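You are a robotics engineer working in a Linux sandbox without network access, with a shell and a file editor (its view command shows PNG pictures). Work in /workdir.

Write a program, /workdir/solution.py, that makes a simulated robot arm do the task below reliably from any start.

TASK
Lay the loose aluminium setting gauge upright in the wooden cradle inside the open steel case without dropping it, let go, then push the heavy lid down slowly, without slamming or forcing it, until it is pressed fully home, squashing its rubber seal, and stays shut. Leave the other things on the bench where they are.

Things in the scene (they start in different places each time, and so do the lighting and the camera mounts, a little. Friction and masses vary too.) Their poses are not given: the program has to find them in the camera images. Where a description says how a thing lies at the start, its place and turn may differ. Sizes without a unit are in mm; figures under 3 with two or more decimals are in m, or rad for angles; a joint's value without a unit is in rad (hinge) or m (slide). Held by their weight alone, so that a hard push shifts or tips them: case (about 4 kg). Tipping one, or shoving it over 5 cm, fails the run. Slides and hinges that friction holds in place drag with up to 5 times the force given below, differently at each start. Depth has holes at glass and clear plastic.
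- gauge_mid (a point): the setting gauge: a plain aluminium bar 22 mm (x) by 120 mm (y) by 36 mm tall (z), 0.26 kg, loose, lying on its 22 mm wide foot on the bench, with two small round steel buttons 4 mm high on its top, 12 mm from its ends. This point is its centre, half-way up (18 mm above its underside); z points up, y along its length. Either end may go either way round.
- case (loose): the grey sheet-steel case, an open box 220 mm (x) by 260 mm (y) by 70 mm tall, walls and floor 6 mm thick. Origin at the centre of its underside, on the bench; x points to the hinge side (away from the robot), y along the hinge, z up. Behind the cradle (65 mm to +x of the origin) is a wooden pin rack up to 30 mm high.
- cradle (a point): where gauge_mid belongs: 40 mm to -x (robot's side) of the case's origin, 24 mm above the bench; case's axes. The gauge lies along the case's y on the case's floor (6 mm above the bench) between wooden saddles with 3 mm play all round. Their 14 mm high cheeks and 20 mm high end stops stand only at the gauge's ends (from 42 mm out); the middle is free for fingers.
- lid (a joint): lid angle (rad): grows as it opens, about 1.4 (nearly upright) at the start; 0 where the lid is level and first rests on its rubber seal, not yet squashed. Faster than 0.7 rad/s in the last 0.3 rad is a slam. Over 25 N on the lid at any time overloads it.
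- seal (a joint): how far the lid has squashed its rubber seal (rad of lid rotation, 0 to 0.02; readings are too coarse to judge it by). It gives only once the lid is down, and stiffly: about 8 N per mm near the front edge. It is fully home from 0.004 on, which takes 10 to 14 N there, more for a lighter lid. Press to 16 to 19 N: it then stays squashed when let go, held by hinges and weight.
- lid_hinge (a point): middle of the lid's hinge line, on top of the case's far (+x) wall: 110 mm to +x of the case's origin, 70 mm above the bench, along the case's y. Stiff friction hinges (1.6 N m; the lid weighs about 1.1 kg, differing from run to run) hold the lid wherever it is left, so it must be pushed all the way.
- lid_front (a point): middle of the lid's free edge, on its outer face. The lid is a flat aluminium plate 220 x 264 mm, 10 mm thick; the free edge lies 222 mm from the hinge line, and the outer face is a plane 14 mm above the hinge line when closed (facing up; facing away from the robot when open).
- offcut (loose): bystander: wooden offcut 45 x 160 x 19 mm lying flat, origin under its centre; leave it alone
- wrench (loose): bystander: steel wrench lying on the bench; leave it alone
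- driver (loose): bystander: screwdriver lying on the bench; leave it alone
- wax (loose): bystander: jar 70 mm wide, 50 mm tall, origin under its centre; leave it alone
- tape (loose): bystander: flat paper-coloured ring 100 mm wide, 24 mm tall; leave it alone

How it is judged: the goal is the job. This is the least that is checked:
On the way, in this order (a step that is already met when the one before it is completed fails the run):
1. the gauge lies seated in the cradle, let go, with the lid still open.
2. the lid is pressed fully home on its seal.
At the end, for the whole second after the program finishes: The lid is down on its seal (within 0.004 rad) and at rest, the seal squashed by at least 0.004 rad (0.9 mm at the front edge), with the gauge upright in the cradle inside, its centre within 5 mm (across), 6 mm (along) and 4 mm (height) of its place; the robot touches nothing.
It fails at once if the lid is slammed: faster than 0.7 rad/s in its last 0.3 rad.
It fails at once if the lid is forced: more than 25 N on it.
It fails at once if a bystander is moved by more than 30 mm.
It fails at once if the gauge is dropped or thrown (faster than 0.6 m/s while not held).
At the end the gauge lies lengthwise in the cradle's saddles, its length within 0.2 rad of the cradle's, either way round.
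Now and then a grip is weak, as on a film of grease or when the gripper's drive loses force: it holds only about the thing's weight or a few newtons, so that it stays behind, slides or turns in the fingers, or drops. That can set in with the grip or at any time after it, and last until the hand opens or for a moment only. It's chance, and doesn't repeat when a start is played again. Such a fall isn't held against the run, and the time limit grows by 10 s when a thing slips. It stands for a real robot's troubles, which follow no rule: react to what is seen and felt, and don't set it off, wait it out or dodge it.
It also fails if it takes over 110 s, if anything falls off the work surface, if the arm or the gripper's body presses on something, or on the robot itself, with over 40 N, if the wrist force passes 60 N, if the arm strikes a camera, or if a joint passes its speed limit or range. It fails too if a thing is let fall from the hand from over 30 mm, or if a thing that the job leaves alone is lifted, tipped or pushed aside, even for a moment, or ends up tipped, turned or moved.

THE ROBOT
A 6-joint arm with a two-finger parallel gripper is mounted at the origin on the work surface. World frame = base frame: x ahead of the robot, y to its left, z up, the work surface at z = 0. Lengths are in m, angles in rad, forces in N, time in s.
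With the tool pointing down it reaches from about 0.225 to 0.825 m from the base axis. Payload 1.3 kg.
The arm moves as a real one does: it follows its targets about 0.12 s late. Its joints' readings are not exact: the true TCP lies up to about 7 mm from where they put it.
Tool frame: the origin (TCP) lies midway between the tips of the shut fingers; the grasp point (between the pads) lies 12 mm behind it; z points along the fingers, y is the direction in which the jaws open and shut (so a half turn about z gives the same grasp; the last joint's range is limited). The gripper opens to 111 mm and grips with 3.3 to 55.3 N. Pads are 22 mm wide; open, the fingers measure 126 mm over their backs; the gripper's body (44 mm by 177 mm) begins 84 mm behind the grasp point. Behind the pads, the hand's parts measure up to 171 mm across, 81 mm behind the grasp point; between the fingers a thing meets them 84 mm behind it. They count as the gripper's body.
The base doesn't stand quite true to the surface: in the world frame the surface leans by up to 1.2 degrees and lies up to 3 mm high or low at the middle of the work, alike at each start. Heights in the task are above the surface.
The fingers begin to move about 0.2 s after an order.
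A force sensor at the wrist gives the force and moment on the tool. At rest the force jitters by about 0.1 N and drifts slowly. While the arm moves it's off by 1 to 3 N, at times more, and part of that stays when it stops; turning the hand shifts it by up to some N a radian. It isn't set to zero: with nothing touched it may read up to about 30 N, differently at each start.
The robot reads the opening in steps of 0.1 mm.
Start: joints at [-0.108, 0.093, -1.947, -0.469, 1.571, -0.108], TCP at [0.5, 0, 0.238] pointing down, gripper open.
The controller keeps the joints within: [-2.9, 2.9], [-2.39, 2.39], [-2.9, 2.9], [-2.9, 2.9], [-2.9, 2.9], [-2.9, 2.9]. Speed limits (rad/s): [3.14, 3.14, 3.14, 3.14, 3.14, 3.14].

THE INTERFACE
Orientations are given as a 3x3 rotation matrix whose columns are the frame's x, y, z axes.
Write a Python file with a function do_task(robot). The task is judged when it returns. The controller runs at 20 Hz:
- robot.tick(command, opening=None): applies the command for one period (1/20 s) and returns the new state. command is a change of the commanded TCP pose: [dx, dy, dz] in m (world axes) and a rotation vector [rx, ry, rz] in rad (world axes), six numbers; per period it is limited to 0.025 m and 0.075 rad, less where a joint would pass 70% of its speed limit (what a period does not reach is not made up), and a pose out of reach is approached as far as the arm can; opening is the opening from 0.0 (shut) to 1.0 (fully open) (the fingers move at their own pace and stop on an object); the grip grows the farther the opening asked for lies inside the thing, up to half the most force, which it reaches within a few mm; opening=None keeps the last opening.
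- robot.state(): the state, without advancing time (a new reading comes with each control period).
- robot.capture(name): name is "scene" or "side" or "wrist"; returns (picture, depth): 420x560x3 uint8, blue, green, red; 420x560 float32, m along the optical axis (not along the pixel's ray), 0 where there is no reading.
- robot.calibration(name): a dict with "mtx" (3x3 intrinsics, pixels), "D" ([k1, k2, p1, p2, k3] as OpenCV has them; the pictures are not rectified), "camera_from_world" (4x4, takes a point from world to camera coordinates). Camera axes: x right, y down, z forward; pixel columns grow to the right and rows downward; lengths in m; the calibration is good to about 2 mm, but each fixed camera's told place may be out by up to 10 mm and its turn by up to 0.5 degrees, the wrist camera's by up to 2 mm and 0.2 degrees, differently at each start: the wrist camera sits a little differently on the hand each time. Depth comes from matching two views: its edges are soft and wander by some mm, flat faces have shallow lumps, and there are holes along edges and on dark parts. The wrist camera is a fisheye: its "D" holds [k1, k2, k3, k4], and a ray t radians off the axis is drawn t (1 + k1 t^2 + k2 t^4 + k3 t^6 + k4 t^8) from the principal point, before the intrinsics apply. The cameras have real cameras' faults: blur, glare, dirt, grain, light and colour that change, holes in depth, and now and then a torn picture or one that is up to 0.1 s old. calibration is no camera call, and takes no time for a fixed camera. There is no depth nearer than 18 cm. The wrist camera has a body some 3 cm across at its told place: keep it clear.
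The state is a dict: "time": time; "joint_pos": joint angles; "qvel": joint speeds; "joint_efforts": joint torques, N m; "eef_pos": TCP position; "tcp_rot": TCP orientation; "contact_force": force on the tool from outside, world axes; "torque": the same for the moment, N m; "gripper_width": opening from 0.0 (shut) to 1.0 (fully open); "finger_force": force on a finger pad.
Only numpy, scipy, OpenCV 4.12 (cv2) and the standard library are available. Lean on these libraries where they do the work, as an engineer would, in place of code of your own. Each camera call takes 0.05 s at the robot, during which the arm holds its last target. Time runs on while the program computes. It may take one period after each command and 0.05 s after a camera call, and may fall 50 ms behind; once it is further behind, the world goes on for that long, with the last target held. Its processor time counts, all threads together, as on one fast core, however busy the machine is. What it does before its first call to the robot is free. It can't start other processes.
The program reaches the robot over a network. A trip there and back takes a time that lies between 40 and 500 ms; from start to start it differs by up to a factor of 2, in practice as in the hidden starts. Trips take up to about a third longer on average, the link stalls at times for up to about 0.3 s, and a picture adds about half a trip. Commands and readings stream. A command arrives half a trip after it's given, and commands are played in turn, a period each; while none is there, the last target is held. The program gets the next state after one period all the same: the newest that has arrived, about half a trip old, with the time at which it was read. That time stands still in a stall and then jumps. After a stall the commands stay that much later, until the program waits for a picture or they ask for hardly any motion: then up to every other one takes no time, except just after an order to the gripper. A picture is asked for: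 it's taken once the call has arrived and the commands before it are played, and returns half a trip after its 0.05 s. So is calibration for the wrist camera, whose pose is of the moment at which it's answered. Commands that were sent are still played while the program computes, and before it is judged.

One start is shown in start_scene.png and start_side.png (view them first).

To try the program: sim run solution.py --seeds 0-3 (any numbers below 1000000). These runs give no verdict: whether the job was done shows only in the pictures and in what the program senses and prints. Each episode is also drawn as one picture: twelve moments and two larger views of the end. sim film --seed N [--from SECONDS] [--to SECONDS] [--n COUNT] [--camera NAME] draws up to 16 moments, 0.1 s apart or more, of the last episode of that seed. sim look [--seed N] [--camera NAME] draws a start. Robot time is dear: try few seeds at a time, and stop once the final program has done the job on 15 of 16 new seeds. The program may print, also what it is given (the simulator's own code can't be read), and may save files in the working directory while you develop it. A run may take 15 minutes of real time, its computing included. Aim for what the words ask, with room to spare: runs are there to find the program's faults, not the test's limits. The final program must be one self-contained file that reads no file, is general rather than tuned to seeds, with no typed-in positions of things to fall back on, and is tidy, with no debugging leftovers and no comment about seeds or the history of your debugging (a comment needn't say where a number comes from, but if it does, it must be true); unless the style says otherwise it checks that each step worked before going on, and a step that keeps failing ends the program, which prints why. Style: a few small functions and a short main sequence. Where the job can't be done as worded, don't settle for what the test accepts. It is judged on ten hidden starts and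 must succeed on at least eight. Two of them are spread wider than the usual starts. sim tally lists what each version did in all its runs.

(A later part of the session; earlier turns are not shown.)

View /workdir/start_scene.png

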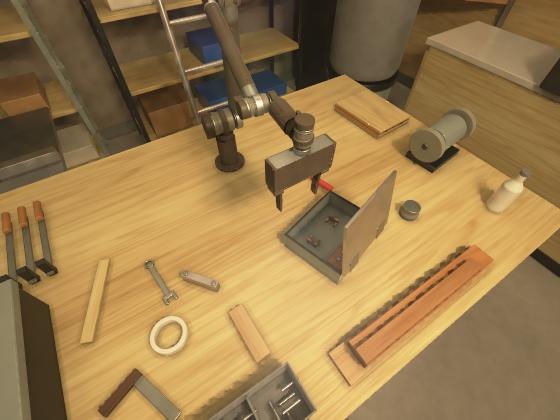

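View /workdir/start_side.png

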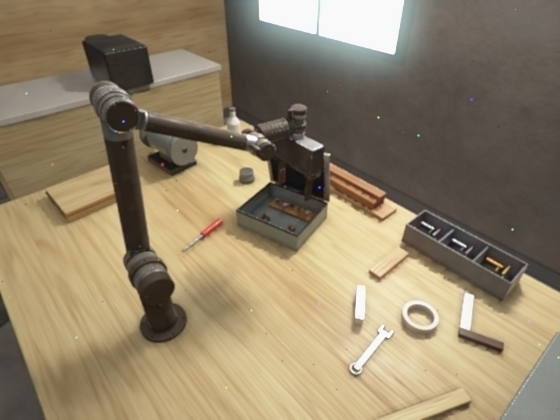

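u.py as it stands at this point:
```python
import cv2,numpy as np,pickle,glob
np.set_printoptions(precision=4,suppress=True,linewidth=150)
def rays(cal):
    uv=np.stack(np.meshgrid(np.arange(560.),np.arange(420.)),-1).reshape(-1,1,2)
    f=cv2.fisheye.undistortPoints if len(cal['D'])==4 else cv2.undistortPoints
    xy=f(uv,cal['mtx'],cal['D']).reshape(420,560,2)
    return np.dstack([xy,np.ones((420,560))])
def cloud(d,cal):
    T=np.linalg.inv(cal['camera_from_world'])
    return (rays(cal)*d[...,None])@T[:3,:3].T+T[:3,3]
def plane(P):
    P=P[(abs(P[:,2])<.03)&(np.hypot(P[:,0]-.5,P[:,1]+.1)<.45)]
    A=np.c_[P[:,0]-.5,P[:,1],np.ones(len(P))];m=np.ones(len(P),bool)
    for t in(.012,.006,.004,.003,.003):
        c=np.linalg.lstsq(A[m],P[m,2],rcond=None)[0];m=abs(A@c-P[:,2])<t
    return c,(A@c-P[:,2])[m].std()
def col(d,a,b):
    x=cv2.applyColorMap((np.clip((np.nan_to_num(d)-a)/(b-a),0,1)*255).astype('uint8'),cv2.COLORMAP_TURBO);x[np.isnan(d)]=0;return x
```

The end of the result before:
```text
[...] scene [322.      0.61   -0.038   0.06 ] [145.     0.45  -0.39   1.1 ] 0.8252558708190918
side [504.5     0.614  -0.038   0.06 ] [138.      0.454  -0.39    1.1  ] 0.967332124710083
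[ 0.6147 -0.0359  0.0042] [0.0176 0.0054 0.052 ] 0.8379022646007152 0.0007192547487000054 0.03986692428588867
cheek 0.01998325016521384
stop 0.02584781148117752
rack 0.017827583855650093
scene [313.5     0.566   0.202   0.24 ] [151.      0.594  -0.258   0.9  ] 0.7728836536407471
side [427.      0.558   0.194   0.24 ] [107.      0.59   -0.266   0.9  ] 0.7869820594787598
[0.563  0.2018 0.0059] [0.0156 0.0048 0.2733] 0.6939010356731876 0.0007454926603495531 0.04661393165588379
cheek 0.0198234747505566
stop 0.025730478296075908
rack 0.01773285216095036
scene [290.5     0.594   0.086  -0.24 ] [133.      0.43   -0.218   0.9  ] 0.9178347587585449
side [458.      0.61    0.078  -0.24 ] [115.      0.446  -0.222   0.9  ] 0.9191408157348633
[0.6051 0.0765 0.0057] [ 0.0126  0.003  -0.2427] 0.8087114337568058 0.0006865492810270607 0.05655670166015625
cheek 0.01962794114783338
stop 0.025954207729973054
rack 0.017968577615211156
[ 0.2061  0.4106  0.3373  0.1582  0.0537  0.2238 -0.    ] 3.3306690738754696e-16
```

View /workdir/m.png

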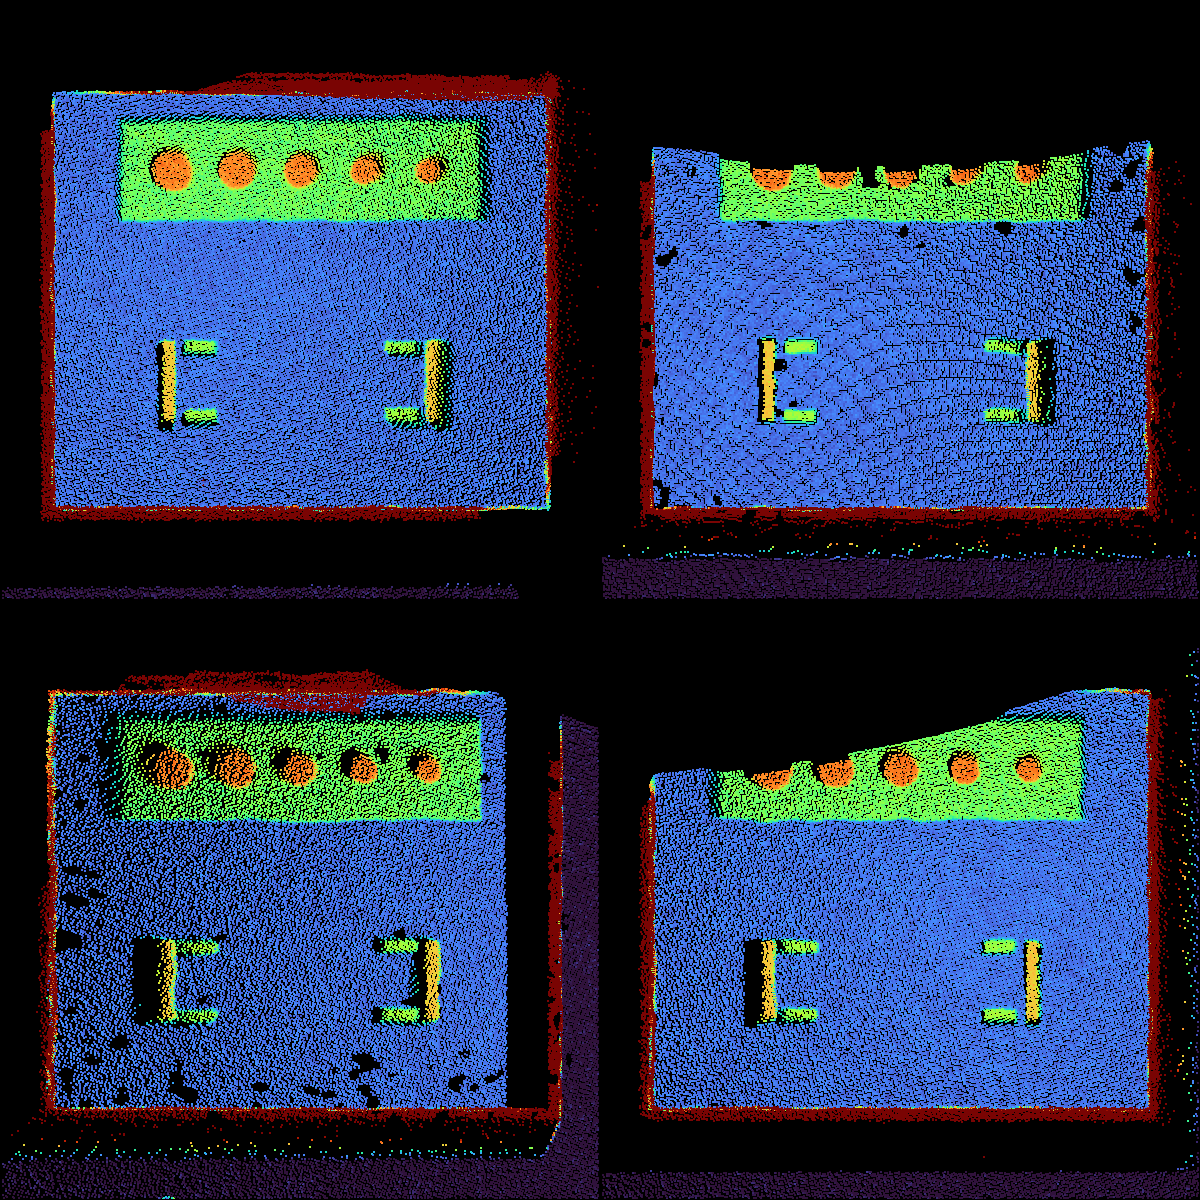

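```bash
cd /workdir; cat > solution.py <<'E'
"""Lay the setting gauge in its cradle, then push the case's lid shut and press it home.

Poses are 4x4 matrices. Things are found roughly in the fixed cameras' depth and then
exactly by fitting box models to the wrist camera's depth. Contacts are made in small
steps, each felt before the next is sent, so the network's delay cannot cause overshoot.
"""
import cv2
import numpy as np
from scipy.spatial.transform import Rotation

cv2.setNumThreads(1)


class Failed(Exception):
    """A step did not work."""


def pose(position=(0, 0, 0), turn=(0, 0, 0)):
    matrix = np.eye(4)
    matrix[:3, :3] = Rotation.from_rotvec(turn).as_matrix()
    matrix[:3, 3] = position
    return matrix


def box(*spans_mm):
    """The low and the high corner of a box, from its spans along x, y and z."""
    return np.sort(spans_mm).T / 1000


def local(frame, points):
    return (points - frame[:3, 3]) @ frame[:3, :3]


def difference(start, end):
    """The shift and the rotation vector, in world axes, that lead from start to end."""
    turn = Rotation.from_matrix(end[:3, :3] @ start[:3, :3].T).as_rotvec()
    return np.r_[end[:3, 3] - start[:3, 3], turn]


def hand(frame, x, y, z, yaw=0.0):
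    """The tool pose at a point of a frame, pointing down that frame's z."""
    return frame @ pose((x, y, z), (0, 0, yaw)) @ DOWN


DOWN = pose(turn=(np.pi, 0, 0))
START = pose((0.5, 0, 0.238)) @ DOWN
STROKE = 0.111
SIDES = (-1, 1)
GAUGE = [box((-11, 11), (-60, 60), (0, 36))]
CASE = ([box((-110, 110), (-130, 130), (0, 6)), box((40, 90), (-90, 90), (6, 18))]
        + [box((104 * s, 110 * s), (-130, 130), (0, 70)) for s in SIDES]
        + [box((-110, 110), (124 * s, 130 * s), (0, 70)) for s in SIDES]
        + [box((-60, -20), (63 * s, 69 * s), (6, 26)) for s in SIDES]
        + [box((14 * t - 40, 20 * t - 40), (42 * s, 58 * s), (6, 20)) for s in SIDES for t in SIDES])
SEAT = pose((-0.04, 0, 0.006))      # the seated gauge's underside, in the case's frame
HINGE = pose((0.11, 0, 0.07))
LID_FACE = 0.014                    # the lid's outer face, above the hinge line
LANE = -0.07                        # the hand clears the open lid at this case x or less
CARRY = 0.105                       # fingertip height at which a held gauge clears the rim
JAWS = 0.042                        # opening to take the gauge and to let it go
CELL = 0.004                        # of the top-down maps


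class Arm:
    """Keeps track of the commanded pose and moves it smoothly."""

    def __init__(self, robot):
        self.robot, self.goal = robot, START

    def step(self, goal):
        state = self.robot.tick(difference(self.goal, goal))
        self.goal = goal
        return state

    def move(self, goal, speed=0.25):
        start, change = self.goal, difference(self.goal, goal)
        ticks = 2 + int(30 * max(np.linalg.norm(change[:3]) / speed, np.linalg.norm(change[3:]) / 1.3))
        for share in (1 - np.cos(np.linspace(0, np.pi, ticks + 1)[1:])) / 2:
            between = pose(turn=share * change[3:]) @ start
            between[:3, 3] = start[:3, 3] + share * change[:3]
            self.step(between)

    def rest(self, ticks=8):
        """Wait until all commands are played and the arm is quiet; return the mean force."""
        self.step(self.goal)
        self.robot.calibration("wrist")     # answered only after the commands before it
        states = [self.step(self.goal) for _ in range(ticks)]
        return np.mean([s["contact_force"] for s in states[-6:]], axis=0)

    def reading(self):
        state, tool = self.robot.state(), np.eye(4)
        tool[:3, :3], tool[:3, 3] = state["tcp_rot"], state["eef_pos"]
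        return tool

    def jaws(self, width):
        self.robot.tick(np.zeros(6), width / STROKE)


def look(robot, camera):
    """The camera's depth as world points, and the camera's place."""
    depth, cal = robot.capture(camera)[1], robot.calibration(camera)
    rows, columns = np.nonzero(depth > 0)
    undistort = cv2.fisheye.undistortPoints if camera == "wrist" else cv2.undistortPoints
    rays = undistort(np.c_[columns, rows][:, None].astype(float), cal["mtx"], cal["D"])[:, 0]
    points = np.c_[rays, np.ones(len(rays))] * depth[rows, columns, None]
    return local(cal["camera_from_world"], points), local(cal["camera_from_world"], np.zeros(3))


def fit_bench(points):
    """A frame close to the world's whose z = 0 plane is the bench as this camera sees it."""
    points = points[::10]
    points = points[(abs(points[:, 2]) < 0.035) & (np.hypot(*points[:, :2].T) < 0.9)]
    terms, near = np.c_[points[:, :2], np.ones(len(points))], slice(None)
    for tolerance in (0.012, 0.008, 0.005, 0.004, 0.003, 0.003):
        plane = np.linalg.lstsq(terms[near], points[near, 2], rcond=None)[0]
        near = abs(terms @ plane - points[:, 2]) < tolerance
    return pose((0, 0, plane[2]), (plane[1], -plane[0], 0))


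def fit(points, eye, boxes, frame, reach=0.025):
    """Fit the boxes' faces that are turned to the eye to the points (iterated closest point).

    Returns the refined frame and the share of the points that lie on the model."""
    points = points[::1 + len(points) // 3000]
    eye, faces = local(frame, eye), []
    for corners in boxes:
        for axis in np.nonzero((eye < corners[0]) | (eye > corners[1]))[0]:
            faces.append(corners.copy())
            faces[-1][:, axis] = np.clip(eye[axis], *corners[:, axis])
    low, high = np.swapaxes(faces, 0, 1)
    for tolerance in np.geomspace(reach, 0.0025, 20):
        inside = local(frame, points)
        gaps = inside[:, None] - np.clip(inside[:, None], low, high)
        gaps = gaps[np.arange(len(gaps)), (gaps ** 2).sum(axis=2).argmin(axis=1)]
        sizes = np.linalg.norm(gaps, axis=1) + 1e-9
        near = sizes < tolerance
        normals = gaps[near] / sizes[near, None]
        change = np.linalg.lstsq(np.c_[normals, np.cross(inside[near], normals)], sizes[near], rcond=None)[0]
        frame = frame @ pose(change[:3], change[3:])
    return frame, near.mean()


def top_view(points, low, high):
    """A map of the reachable cells that hold points between two heights."""
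    points = points[(points[:, 2] > low) & (points[:, 2] < high) & (np.hypot(*points[:, :2].T) < 0.88)]
    counts = np.histogram2d(points[:, 1], points[:, 0], (400, 225), [(-0.8, 0.8), (0, 0.9)])[0]
    return (counts > 0).astype(np.float32)


def match(layers, half_size, yaws):
    """The best place for a rectangle. Each layer is a map and its weights by distance from the outline."""
    cells = int(np.hypot(*half_size) / CELL) + 8
    x, y = np.mgrid[-cells:cells + 1, -cells:cells + 1][::-1] * CELL
    found = []
    for yaw in yaws:
        outside = np.maximum(abs(x * np.cos(yaw) + y * np.sin(yaw)) - half_size[0],
                             abs(y * np.cos(yaw) - x * np.sin(yaw)) - half_size[1])
        scores = sum(cv2.filter2D(view, -1, weigh(outside).astype(np.float32), borderType=cv2.BORDER_CONSTANT)
                     for view, weigh in layers)
        _, score, _, (column, row) = cv2.minMaxLoc(scores)
        found.append((score, (column + 0.5) * CELL, (row + 0.5) * CELL - 0.8, yaw))
    score, x, y, yaw = max(found)
    return score, pose((x, y, 0), (0, 0, yaw))


def match_case(points):
    walls = top_view(points, 0.05, 0.074), lambda d: (abs(d) < 0.008) - 0.5 * (abs(abs(d) - 0.024) < 0.008)
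    return match([walls], (0.107, 0.127), np.arange(-0.96, 1, 0.08))


def match_gauge(points):
    top = top_view(points, 0.030, 0.046) * (1 - top_view(points, 0.05, 0.08)), lambda d: d < 0
    around = top_view(points, 0.028, 0.08), lambda d: -1.0 * (abs(d - 0.011) < 0.006)
    return match([top, around], (0.011, 0.06), np.arange(0, np.pi, 0.1))


def survey(robot, matcher):
    """A thing's rough pose from whichever fixed camera shows it best."""
    found = []
    for camera in ("scene", "side"):
        points = look(robot, camera)[0]
        bench = fit_bench(points)
        score, frame = matcher(local(bench, points))
        found.append((score, bench @ frame))
        print(camera, score, frame[:2, 3], np.arctan2(frame[1, 0], frame[0, 0]))
    return max(found, key=lambda f: f[0])[1]


def within(frame, points, corners):
    inside = local(frame, points)
    return ((inside > corners[0]) & (inside < corners[1])).all(axis=1)


def measure_case(robot, case):
    points, eye = look(robot, "wrist")
    for reach in (0.03, 0.005):
        case, share = fit(points[within(case, points, box((-125, 125), (-145, 145), (-20, 75)))], eye, CASE, case, reach)
    print("case", robot.state()["time"], case[:3, 3], Rotation.from_matrix(case[:3, :3]).as_rotvec(), share)
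    return case, points


def measure_lid(robot, case):
    points = local(case @ HINGE, look(robot, "scene")[0])
    points = points[within(np.eye(4), points, box((-90, 60), (-110, 110), (40, 190)))]
    slope = np.polyfit(points[:, 2], points[:, 0], 1)
    print("lid", np.pi / 2 + np.arctan(slope[0]), slope, len(points))
    return np.pi / 2 + np.arctan(slope[0])


def feel(arm, zero, force, travel, stride):
    start = arm.goal
    gone, felt = 0, 0
    while gone < travel:
        step = min(stride, (force + 0.5 - felt) / 5000)
        gone += step
        arm.move(pose((0, 0, -gone)) @ start, 0.04)
        f = arm.rest(10) - zero
        felt = f[2]
        print(" feel %.2f %.1f" % (arm.robot.state()["time"], gone * 1e3), f.round(2), (difference(arm.goal, arm.reading())[:3] * 1e3).round(2), arm.robot.state()["torque"].round(3))
        if felt > force - 0.5:
            break
    return gone


def lid_pose(case, angle, radius):
    x, z = -radius * np.cos(angle) + LID_FACE * np.sin(angle), radius * np.sin(angle) + LID_FACE * np.cos(angle)
    return hand(case @ HINGE @ pose((x, 0, z), (0, -0.12, 0)), 0.011, 0, 0)


def do_task(robot):
    arm = Arm(robot)
    case = survey(robot, match_case)
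    gauge = survey(robot, match_gauge)
    arm.jaws(JAWS)
    arm.move(hand(case, -0.10, 0, 0.2))
    arm.rest()
    case = measure_case(robot, case)[0]
    yaw = np.pi / 2 if gauge[:3, 1] @ case[:3, 0] > 0 else -np.pi / 2
    s = np.sign(yaw)
    gy = local(case, gauge[:3, 3])
    arm.move(hand(gauge, 0, -0.05 * s, 0.12, yaw))
    arm.rest()
    lid = measure_lid(robot, case)
    points, eye = look(robot, "wrist")
    bench = fit_bench(points)
    score, frame = match_gauge(local(bench, points))
    rough = bench @ frame
    gauge, share = fit(points[within(rough, points, box((-20, 20), (-70, 70), (12, 50)))], eye, GAUGE, rough, 0.008)
    print("gauge", score, share, difference(rough, gauge), gauge[:3, 3])
    centre = local(bench, (gauge @ pose((0, 0, 0.036)))[:3, 3])
    along = bench[:3, :3].T @ gauge[:3, 1]
    along *= np.sign(along @ case[:3, 0])
    gyaw = np.arctan2(along[1], along[0])
    arm.move(hand(bench, *centre[:2], 0.06, gyaw))
    arm.move(hand(bench, *centre[:2], 0.008, gyaw), 0.08)
    f0 = arm.rest()
    print("down", difference(arm.goal, arm.reading()), f0)
    arm.jaws(0.01)
    print("grip", arm.rest(14) - f0, robot.state()["gripper_width"] * STROKE, robot.state()["finger_force"])
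    look(robot, "wrist")
    arm.move(hand(bench, *centre[:2], CARRY, gyaw), 0.15)
    print("lift", arm.rest() - f0, robot.state()["gripper_width"] * STROKE, robot.state()["finger_force"])
    look(robot, "wrist")
    yaw = np.pi / 2 * np.sign(arm.goal[:3, 0] @ case[:3, 1])
    arm.move(hand(case, -0.04, 0, CARRY, yaw))
    arm.rest(12)
    case = measure_case(robot, case)[0]
    arm.move(hand(case, -0.04, 0, 0.06, yaw))
    arm.rest(12)
    measure_case(robot, case)
    arm.move(hand(case @ SEAT, 0, 0, 0.008 + 0.024, yaw))
    zero = arm.rest(12)
    feel(arm, zero, 16, 0.02, 0.004)
    zero = arm.rest(6)
    feel(arm, zero, 5, 0.01, 0.001)
    arm.jaws(JAWS)
    arm.rest(10)
    arm.move(hand(case, -0.04, 0, CARRY, yaw), 0.15)
    arm.move(hand(case, -0.04, -0.04 * np.sign(yaw), 0.12, yaw), 0.15)
    arm.rest()
    case, points = measure_case(robot, case)
    seat = case @ SEAT
    gauge, share = fit(points[within(seat, points, box((-20, 20), (-70, 70), (24, 60)))], local(robot.calibration("wrist")["camera_from_world"], np.zeros(3)), GAUGE, seat, 0.008)
    print("seated", local(seat, gauge[:3, 3]), difference(seat, gauge)[3:], share)
    arm.jaws(0)
    arm.move(hand(case, LANE, 0, 0.32))
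    start = lid + 0.1
    arm.move(pose((0, 0, 0.045)) @ lid_pose(case, start, 0.203))
    arm.move(lid_pose(case, start, 0.203), 0.1)
    zero = arm.rest()
    angle = start
    while angle > 0.06:
        angle -= 0.015 if angle > 0.45 else 0.008
        st = arm.step(lid_pose(case, angle, 0.203))
    print("arc", arm.rest() - zero)
    arm.move(lid_pose(case, 0.1, 0.208), 0.05)
    zero = arm.rest(12)
    arm.move(lid_pose(case, 0.055, 0.208), 0.05)
    feel(arm, zero, 17.5, 0.03, 0.002)
    print("held", arm.rest(20) - zero)
    arm.move(pose((0, 0, 0.01)) @ arm.goal, 0.03)
    print("off", arm.rest(12) - zero)
    arm.move(hand(case, -0.08, 0, 0.2))
    arm.rest()
    look(robot, "wrist")
E
cat > mk.py <<'E'
# builds dev.py = solution.py + a recorder
s=open('solution.py').read()
s+='''

import pickle as _p
_task=do_task
class _Rec:
    def __init__(s,r): s.r=r;s.L=[];s.C=[];s.op=None
    def tick(s,c,o=None):
        st=s.r.tick(c,o);s.op=s.op if o is None else o;s.L.append((np.array(c),s.op,st));return st
    def state(s): return s.r.state()
    def capture(s,n):
        x=s.r.capture(n);s.C.append([n,x[0],x[1],None,s.r.state()]);return x
    def calibration(s,n):
        c=s.r.calibration(n)
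        if s.C and s.C[-1][3] is None and s.C[-1][0]==n: s.C[-1][3]=c
        return c
def do_task(robot):
    np.set_printoptions(precision=4,suppress=True,linewidth=170)
    r=_Rec(robot);tag=int(abs(robot.calibration('scene')['camera_from_world'][0,3])*1e5)
    print('log',tag)
    try: _task(r)
    finally: _p.dump((r.L,r.C),open('logs/%d.pkl'%tag,'wb'))
'''
open('dev.py','w').write(s)
E
mkdir -p logs; python3 mk.py; sim run dev.py --seeds 0-1
```

```text
seed 0: ran (64.13 s, 1.42 s of it while the program computed)
  peaks (forces smoothed over 0.04 s; joint_speed as a share of its limit): {'wrist_N': 20.36, 'joint_speed': 0.45}
  printed:
    log 22327
    scene 267.5 [ 0.546 -0.01 ] -0.3200000000000003
    side 490.5 [ 0.538 -0.006] -0.2400000000000003
    scene 139.0 [ 0.494 -0.37 ] 1.2999999999999998
    side 127.0 [ 0.49 -0.37] 1.2999999999999998
    case 3.8833 [ 0.5486 -0.0072  0.0054] [ 0.0167  0.0075 -0.2866] 0.9216225507047096
    lid 1.4839169654342794 [-0.0871  0.0111] 2420
    gauge 151.0 0.7597007947639084 [-0.0103  0.0009  0.      0.0127 -0.0018  0.0086] [ 0.4877 -0.369   0.0016]
    down [ 0.0001 -0.0001  0.0007 -0.0004 -0.0003 -0.    ] [ 2.5884  4.9227 -8.4231]
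    grip [-0.4795 -0.0456  0.0937] 0.021806425485961123 27.60998100042343
    lift [-0.3459  0.0425 -3.0015] 0.021806425485961123 27.649471163749695
    case 18.1333 [ 0.5487 -0.0078  0.0043] [ 0.0125  0.0111 -0.2869] 0.897427330437688
    case 19.9917 [ 0.5486 -0.0079  0.0037] [ 0.0132  0.0108 -0.2867] 0.9564773886433185
     feel 22.02 3.3 [ 0.32  0.22 -0.18] [0.01 0.16 0.49] [ 0.078 -0.11  -0.052]
     feel 22.98 6.6 [-0.38  0.2   6.84] [1.65 1.56 1.86] [ 0.695 -0.204 -0.033]
     feel 23.88 8.6 [ 1.19 -0.23  6.43] [ 0.14 -0.41  0.56] [ 0.411 -0.478 -0.142]
     feel 25.01 10.6 [-0.06 -0.49  7.5 ] [-0.14 -0.97  0.45] [ 0.43  -0.196 -0.066]
     feel 25.92 12.4 [-0.47 -2.    8.03] [-0.17 -1.45  0.48] [ 0.143 -0.064 -0.041]
     feel 26.84 14.1 [-0.62 -2.88  7.15] [-0.06 -0.16  0.47] [ 0.02  -0.108 -0.035]
     feel 27.93 15.9 [-1.3  -2.97  9.15] [ 0.19 -0.34  0.87] [-0.055  0.07  -0.047]
     feel 28.85 17.4 [-2.86 -2.61 13.36] [ 1.28 -0.24  2.29] [0.032 0.45  0.055]
     feel 29.73 18.0 [-4.38 -2.5  16.  ] [ 1.4  -0.22  2.84] [0.072 0.795 0.014]
     feel 31.18 1.0 [-3.05  0.33  4.97] [ 1.64 -0.23  3.8 ] [ 0.127  1.432 -0.041]
    case 34.7667 [ 0.5487 -0.0075  0.0044] [ 0.012   0.0084 -0.2879] 0.8594119635011829
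    seated [0.002  0.014  0.0106] [ 0.1824 -0.0336 -0.0014] 0.839563862928349
    arc [-0.9199 -0.2697  0.8501]
     feel 49.08 2.0 [-1.02  0.67  1.85] [-0.04 -0.2   0.49] [0.271 0.303 0.036]
     feel 49.98 4.0 [-0.31  0.47  1.53] [ 0.18 -0.35  0.64] [0.192 0.095 0.014]
     feel 50.88 6.0 [-0.21 -0.02  1.48] [-0.06 -0.18  0.45] [0.104 0.116 0.022]
     feel 51.80 8.0 [-0.77  0.08  1.41] [-0.21 -0.08  0.32] [0.133 0.256 0.035]
     feel 52.71 10.0 [-0.9  -0.19  1.15] [ 0.02 -0.03  0.52] [0.114 0.259 0.015]
     feel 53.61 12.0 [-1.15 -0.01  1.7 ] [-0.12  0.06  0.38] [0.153 0.323 0.019]
     feel 54.52 14.0 [-1.49 -0.01  3.28] [0.26 0.13 0.79] [0.151 0.357 0.015]
     feel 55.45 16.0 [-5.54  0.47  9.3 ] [0.34 0.25 1.55] [0.205 1.109 0.002]
     feel 56.34 17.7 [-9.07  0.63 13.94] [0.4  0.38 2.33] [ 0.23   1.772 -0.014]
     feel 57.21 18.6 [-10.7    0.81  16.42] [0.4  0.43 2.67] [0.274 2.056 0.017]
     feel 58.06 18.9 [-11.75   0.9   17.41] [0.42 0.47 2.8 ] [0.301 2.272 0.013]
    held [-11.7661   0.946   17.4404]
    off [ 0.037  -0.2281 -0.0585]
seed 1: ran (58.65 s, 1.32 s of it while the program computed)
  peaks (forces smoothed over 0.04 s; joint_speed as a share of its limit): {'wrist_N': 21.19, 'joint_speed': 0.43}
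  printed:
    log 24348
    scene 315.0 [0.566 0.202] 0.23999999999999935
    side 409.5 [0.558 0.194] 0.23999999999999935
    scene 152.0 [ 0.594 -0.258] 0.9
    side 120.0 [ 0.59  -0.266] 0.9
    case 3.6583 [0.5637 0.2029 0.0066] [0.0199 0.0038 0.2718] 0.9214804565894155
    lid 1.407459942443716 [-0.1648  0.0133] 809
    gauge 165.0 0.8520461699895068 [ 0.0016 -0.0025  0.      0.0089 -0.0074 -0.0217] [ 0.5956 -0.2604  0.0003]
    down [ 0.0001 -0.0003  0.0007 -0.0003 -0.0005 -0.0004] [ 0.1313 -4.3429 -2.5804]
    grip [-0.0422 -0.0699  0.497 ] 0.021806425485961123 27.649783194065094
    lift [-0.0767 -0.0727 -3.1743] 0.021806425485961123 27.649026811122894
    case 16.9417 [0.5646 0.2022 0.0063] [0.0204 0.0019 0.2717] 0.9028380634390651
    case 18.5083 [0.5643 0.202  0.0062] [0.0202 0.001  0.2717] 0.9604996623902768
     feel 20.35 3.3 [-0.2   0.05 -0.01] [ 0.32 -0.13  0.68] [ 0.02   0.044 -0.001]
     feel 21.22 6.6 [-0.19  0.04  0.08] [-0.03 -0.21  0.46] [ 0.018  0.017 -0.009]
     feel 22.08 9.9 [-0.24  0.23  0.16] [ 0.1  -0.16  0.49] [0.009 0.033 0.005]
     feel 22.96 13.2 [-0.13  0.39  0.31] [-0.15  0.22  0.46] [0.013 0.026 0.004]
     feel 23.82 16.4 [-0.03  0.23  0.21] [-0.03  0.26  0.53] [0.002 0.005 0.007]
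     feel 24.69 19.6 [-0.15  0.35  0.03] [-0.25  0.2   0.41] [0.007 0.028 0.003]
     feel 25.54 22.9 [-0.03  0.31  0.15] [-0.27  0.2   0.37] [ 0.011  0.021 -0.   ]
     feel 26.77 1.0 [-0.11 -0.35  0.22] [-0.    0.21  0.57] [-0.01   0.044  0.016]
     feel 27.54 2.0 [-1.04 -0.66  4.79] [1.05 0.01 1.52] [-0.072  0.322  0.004]
    case 30.7917 [0.5647 0.2027 0.0061] [0.0209 0.0007 0.2721] 0.8475260854930999
    seated [ 0.0021  0.0014 -0.    ] [ 0.003  -0.0142 -0.0032] 0.8588498879761016
    arc [-0.2789 -0.2906  0.6063]
     feel 44.32 2.0 [-0.28 -0.18  1.16] [-0.1   0.05  0.47] [-0.055  0.222 -0.061]
     feel 45.15 4.0 [ 0.35 -0.13  0.57] [0.04 0.13 0.58] [-0.044  0.119 -0.069]
     feel 45.97 6.0 [ 0.05 -0.24  0.68] [-0.16  0.12  0.38] [-0.063  0.212 -0.072]
     feel 46.77 8.0 [-0.06  0.02  1.04] [-0.03  0.24  0.5 ] [-0.018  0.176 -0.073]
     feel 47.60 10.0 [-0.32  0.05  0.84] [-0.14  0.23  0.4 ] [-0.066  0.212 -0.068]
     feel 48.42 12.0 [0.52 0.5  1.05] [0.13 0.1  0.63] [ 0.08   0.114 -0.06 ]
     feel 49.25 14.0 [-3.48 -0.5   7.05] [0.23 0.07 1.34] [-0.116  0.851 -0.032]
     feel 50.06 16.0 [-7.3  -1.69 12.18] [0.27 0.12 2.29] [-0.293  1.563 -0.047]
     feel 50.83 17.2 [-9.72 -2.35 15.36] [0.29 0.09 2.87] [-0.413  1.995 -0.039]
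     feel 51.61 17.7 [-10.72  -2.5   16.43] [0.3  0.12 3.13] [-0.461  2.163 -0.012]
     feel 52.38 18.0 [-11.02  -2.64  16.19] [0.29 0.12 3.42] [-0.45   2.26  -0.012]
     feel 53.15 18.4 [-12.11  -2.82  18.17] [0.31 0.13 3.46] [-0.502  2.437 -0.027]
    held [-12.1117  -2.8392  18.1437]
    off [0.3465 0.1987 0.2349]
seed 0 drawn, picture: /workdir/pics/film_7_0.png
seed 1 drawn, picture: /workdir/pics/film_7_1.png
2 run
```

View /workdir/pics/film_7_0.png

```bash
cd /workdir; cat > v.py <<'E'
from u import *
import sys
L,C=pickle.load(open('logs/%s.pkl'%sys.argv[1],'rb'))
W=[c for c in C if c[0]=='wrist'];t=[]
if len(sys.argv)>2: W=[W[int(i)] for i in sys.argv[2].split(',')]
for c in W:
    a=c[1].copy();cv2.putText(a,'%.1f'%c[4]['time'],(5,20),0,.7,(0,255,255),2)
    t.append(np.vstack([a,col(np.where(c[2]>0,cloud(c[2],c[3])[...,2],np.nan),-.01,.08)]))
while len(t)%4: t.append(t[0]*0)
m=np.vstack([np.hstack(t[i:i+4]) for i in range(0,len(t),4)]);cv2.imwrite('m.png',cv2.resize(m,None,fx=.8,fy=.8,interpolation=cv2.INTER_AREA))
E
python3 v.py 22327
```

View /workdir/m.png

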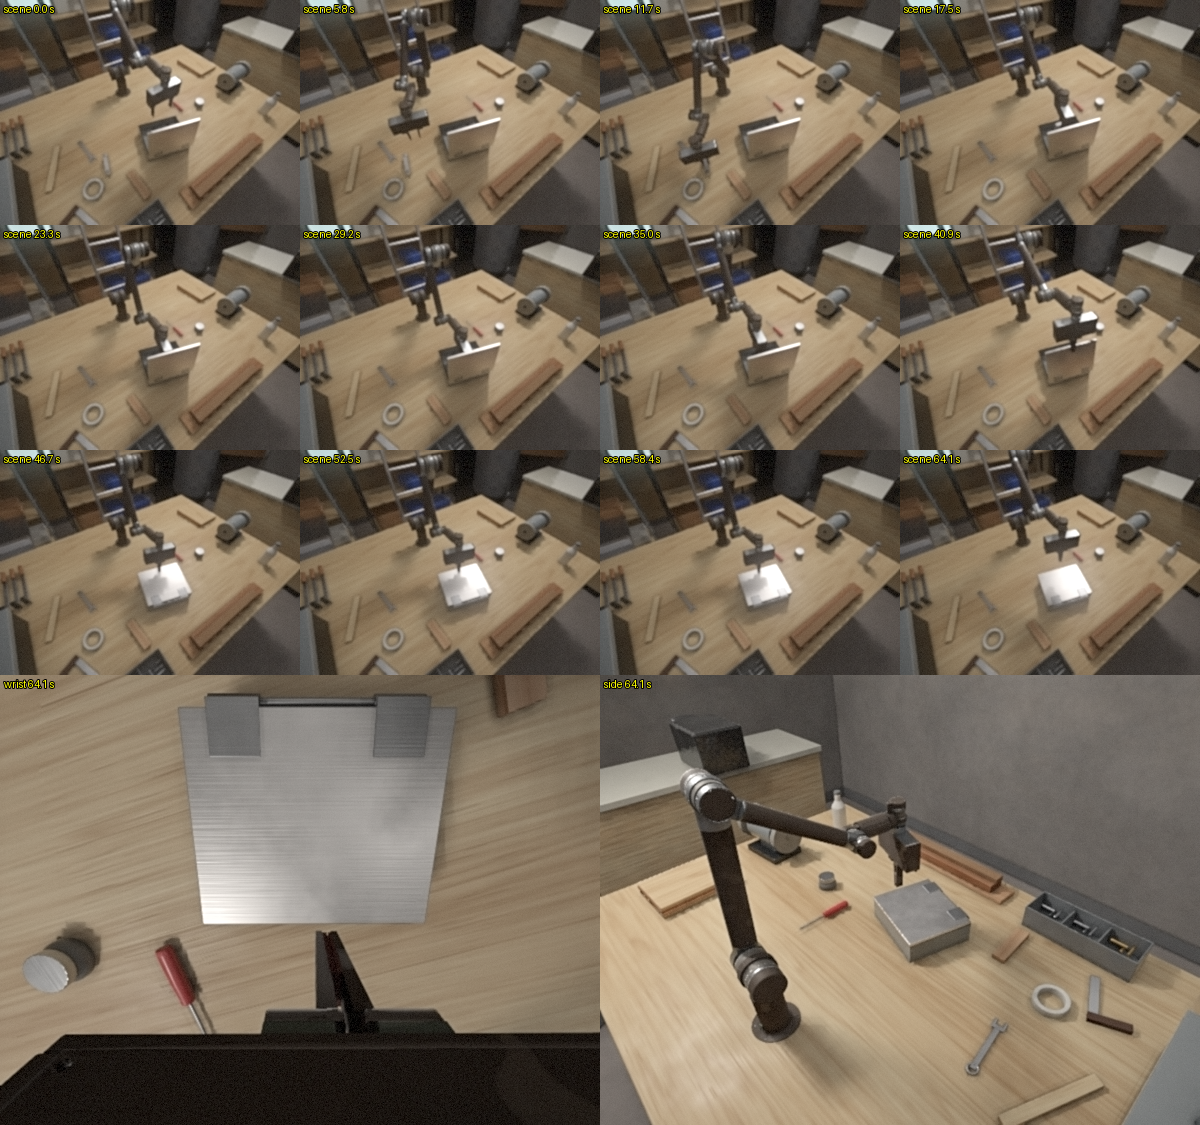

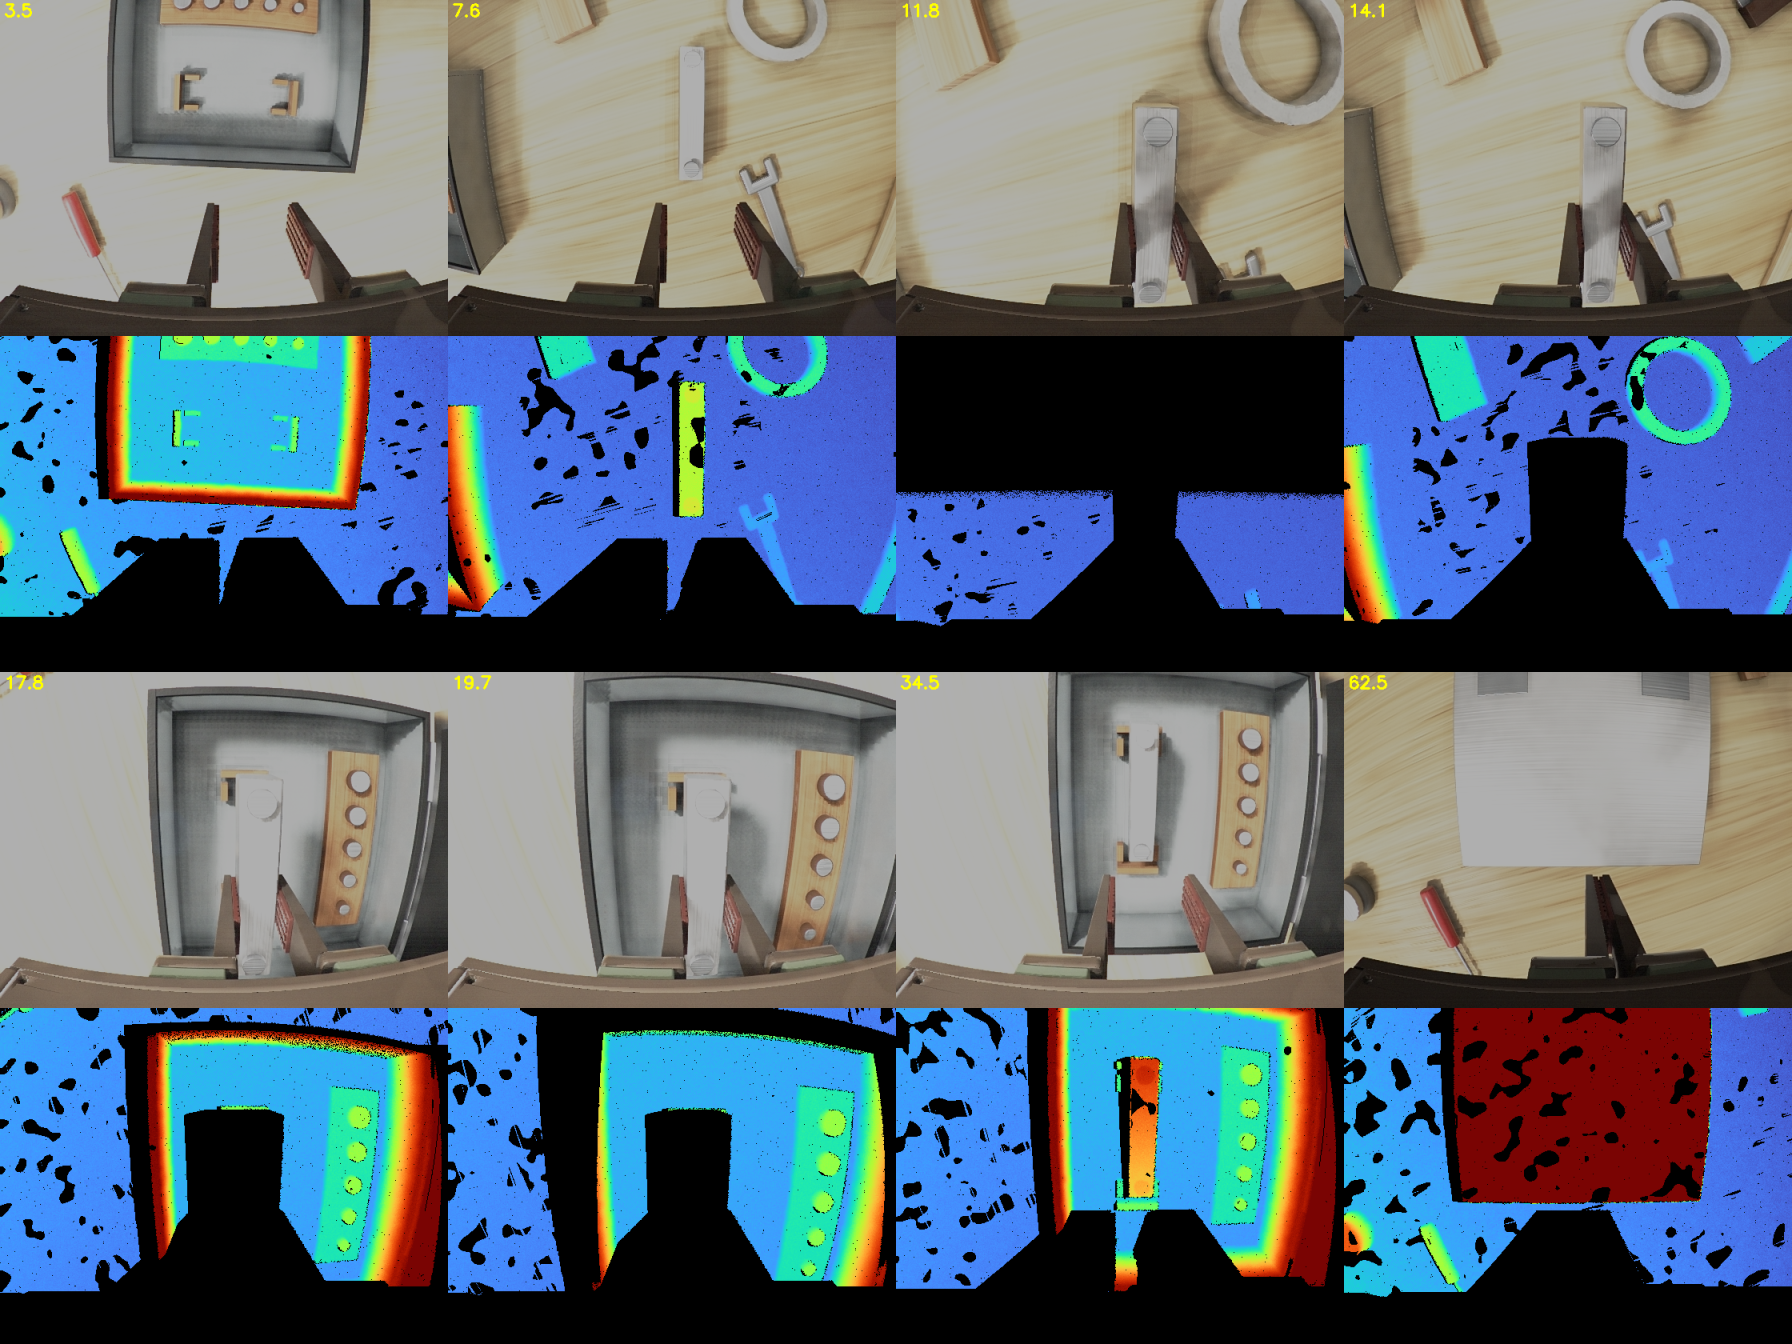

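```bash
cd /workdir; cat > t1.py <<'E'
from u import *
import solution as S
class R:
    def __init__(s,c): s.c=c
    def capture(s,n): return s.c[1],s.c[2]
    def calibration(s,n): return s.c[3]
    def state(s): return s.c[4]
def top(p):
    for tol in (.008,.004,.003,.002):
        pass
for tag in ('22327','24348'):
    L,C=pickle.load(open('logs/%s.pkl'%tag,'rb'));W=[c for c in C if c[0]=='wrist']
    for i in (3,4,5):
        P,eye=S.look(R(W[i]),'wrist');T=S.Arm(R(W[i])).reading();p=S.local(T,P);e=S.local(T,eye);p=p[p[:,2]>.025]
        at=lambda z:e+(p-e)*((z-e[2])/(p[:,2]-e[2]))[:,None]
        q=at(.008);x=np.sort(q[(abs(q[:,1])<.008)&(q[:,0]>.02),0])
        q=at(-.028);m=(q[:,0]>.03)&(q[:,0]<.05);y=np.sort(q[m&(q[:,1]>0),1]);l=np.sort(-q[m&(q[:,1]<0),1])
        print(tag,i,e,x[[0,5,20,40]],y[[0,5,20,40]],l[[0,5,20,40]])
    case=S.pose((.5487,-.0075,.004),(.012,.008,-.288)) if tag=='22327' else S.pose((.5647,.2027,.006),(.02,0,.272))
    case,P=S.measure_case(R(W[6]),case);p=S.local(case@S.SEAT,P);p=p[(abs(p[:,0])<.03)&(abs(p[:,1])<.09)&(p[:,2]>.033)&(p[:,2]<.07)]
    print(np.percentile(p,[0,.3,1,50,99,99.7,100],axis=0).T)
    t=np.array([s['time'] for c,o,s in L]);F=np.array([s['contact_force'] for c,o,s in L]);z=np.array([s['eef_pos'] for c,o,s in L])
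    i0=np.argmax(z[:,2]>.31)
    for i in range(i0+20,i0+230,7): print(round(t[i],2),z[i],(F[i]-F[i0]).round(1))
E
python3 t1.py
```

```text
22327 3 [ 0.0798 -0.0167 -0.1658] [0.0705 0.0706 0.0707 0.0711] [0.0115 0.0116 0.0118 0.012 ] [0.0357 0.0357 0.0358 0.036 ]
22327 4 [ 0.0797 -0.0167 -0.1657] [0.0705 0.0705 0.0707 0.0711] [0.0115 0.0116 0.0117 0.012 ] [0.0351 0.0352 0.0353 0.0355]
22327 5 [ 0.0798 -0.0166 -0.1653] [0.0705 0.0705 0.0707 0.0712] [0.0114 0.0114 0.0116 0.0118] [0.0292 0.0292 0.0293 0.0295]
case 34.475 [ 0.5486 -0.0075  0.0044] [ 0.0128  0.0086 -0.2873] 0.8597025016903314
[[-0.0091 -0.009  -0.0088  0.0019  0.0131  0.0139  0.0159]
 [-0.0498 -0.049  -0.0476  0.0112  0.0669  0.0699  0.0713]
 [ 0.033   0.0343  0.0353  0.0463  0.06    0.0606  0.0615]]
37.97 [ 0.599  -0.0213  0.3244] [ 0.1 -0.2 -0.2]
38.33 [ 0.6668 -0.0413  0.3226] [ 0.8 -0.1  0.2]
38.66 [ 0.6831 -0.0485  0.3215] [-0.6  0.  -0.7]
39.02 [ 0.683  -0.05    0.2922] [-0.1 -0.2 -0.3]
39.59 [ 0.6825 -0.0501  0.2778] [-0.2 -0.2 -0.2]
39.94 [ 0.6819 -0.0501  0.2769] [ 0.3 -0.2  0.3]
40.28 [ 0.6633 -0.0469  0.2763] [-0.3  0.1  0. ]
40.62 [ 0.6454 -0.0413  0.2764] [ 7.7 -1.1 -3.9]
40.99 [ 0.6242 -0.035   0.2733] [ 7.3 -1.5 -3.5]
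41.32 [ 0.6055 -0.0294  0.2686] [ 7.7 -1.  -3.4]
41.68 [ 0.5866 -0.0238  0.262 ] [ 6.6 -1.2 -2.7]
42.04 [ 0.5679 -0.0182  0.2528] [ 6.4 -1.2 -2. ]
42.38 [ 0.5515 -0.0131  0.2422] [ 5.1 -0.9 -0.8]
42.73 [ 0.5345 -0.0078  0.2281] [ 2.5 -0.7  2.7]
43.08 [ 0.5185 -0.0025  0.2107] [-1.  -0.6  4.9]
43.43 [0.5057 0.0016 0.1938] [-0.4 -0.9  3.2]
43.78 [0.4949 0.0051 0.1771] [-0.1 -1.5  2.2]
44.13 [0.4902 0.0075 0.1665] [-0.9 -2.   1.6]
44.48 [0.4868 0.009  0.1584] [-1.  -1.7  2. ]
44.83 [0.4827 0.0105 0.1478] [-1.2 -1.9  1.9]
45.17 [0.4792 0.0118 0.1376] [-1.4 -2.2  1.8]
45.54 [0.476  0.013  0.1259] [-1.3 -2.1  1.2]
45.88 [0.4736 0.0139 0.1151] [-1.7 -1.4  1.5]
46.54 [0.4718 0.0146 0.1031] [-0.9 -0.4  0.4]
46.9 [0.4718 0.0146 0.1031] [-0.6 -0.5  0.4]
47.48 [0.468  0.0169 0.1113] [-0.5 -0.6 -0.4]
47.82 [0.4683 0.0173 0.1117] [-0.1 -0.3 -0.3]
48.18 [0.468  0.0161 0.1115] [ 0.3 -0.4 -0.3]
48.72 [0.4669 0.0155 0.101 ] [-1.2  0.2  1.5]
49.08 [0.4668 0.0155 0.1004] [-1.3  0.6  1.5]
24348 3 [ 0.0799 -0.0158 -0.1659] [0.0589 0.0592 0.0593 0.0598] [0.0113 0.0114 0.0115 0.0117] [0.0363 0.0363 0.0364 0.0366]
24348 4 [ 0.0798 -0.0167 -0.1658] [0.0586 0.059  0.0591 0.0595] [0.0098 0.0098 0.01   0.0102] [0.0372 0.0372 0.0374 0.0375]
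24348 5 [ 0.0797 -0.0167 -0.1658] [0.0586 0.059  0.0591 0.0596] [0.0098 0.0098 0.01   0.0102] [0.0312 0.0313 0.0314 0.0316]
case 30.575 [0.5647 0.2026 0.0061] [0.0207 0.0005 0.272 ] 0.857912457912458
[[-0.0086 -0.008  -0.0076  0.0029  0.0131  0.0134  0.0134]
 [-0.059  -0.0583 -0.0576 -0.0019  0.0584  0.06    0.0613]
 [ 0.033   0.0333  0.0339  0.0361  0.041   0.0413  0.0421]]
33.75 [0.6017 0.2025 0.328 ] [ 0.   0.8 -0.8]
34.1 [0.6687 0.221  0.3283] [-0.1  0.6 -0.7]
34.45 [0.684  0.2282 0.3254] [ 0.1  0.6 -0.7]
34.8 [0.6836 0.23   0.2961] [ 0.  -0.  -0.1]
35.27 [0.6833 0.23   0.2819] [-0.1  0.6 -0.2]
35.61 [0.6831 0.2299 0.2815] [0.2 0.4 0.5]
35.97 [0.6646 0.2254 0.2784] [-0.2  0.7  0.2]
36.32 [0.6454 0.2203 0.2766] [ 7.3  2.2 -3.7]
36.66 [0.6258 0.2149 0.2719] [ 6.7  2.1 -3.1]
37.02 [0.606  0.2096 0.265 ] [ 6.7  1.9 -2.7]
37.37 [0.5877 0.2048 0.2567] [ 6.1  2.8 -1.9]
37.71 [0.5708 0.2002 0.2465] [ 5.1  2.2 -1.4]
38.07 [0.5533 0.1956 0.2327] [3.1 1.8 0.2]
38.41 [0.5379 0.1916 0.217 ] [0.8 0.8 3. ]
38.76 [0.5243 0.1881 0.1994] [-0.5  0.2  3.7]
39.12 [0.5133 0.1854 0.1844] [1.9 1.3 0.6]
39.47 [0.5062 0.1834 0.1699] [-1.1  1.2  1.6]
39.82 [0.5019 0.1821 0.159 ] [-1.1  1.2  1.4]
40.17 [0.4991 0.1812 0.1512] [-1.1  1.1  1.9]
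40.52 [0.4951 0.1802 0.1402] [-0.7  1.1  0.6]
40.86 [0.4922 0.1795 0.1296] [-0.7  1.2  0.9]
41.22 [0.4897 0.1788 0.1183] [-0.2  0.8  0.5]
41.78 [0.4873 0.1781 0.1036] [-0.5  0.6  0.5]
42.12 [0.4873 0.1782 0.1035] [-0.2  0.2  0.4]
42.59 [0.4838 0.1777 0.11  ] [-0.1  0.8 -0.1]
42.94 [0.4835 0.178  0.1122] [-0.2  0.4 -0.6]
43.3 [0.4835 0.1781 0.1125] [ 0.   0.7 -0.5]
43.65 [0.4822 0.1775 0.1069] [ 0.2  0.2 -0.4]
44.12 [0.4821 0.1776 0.1013] [-0.5  0.1  0.6]
44.48 [0.4821 0.1776 0.1011] [-0.5  0.3  0.5]
```

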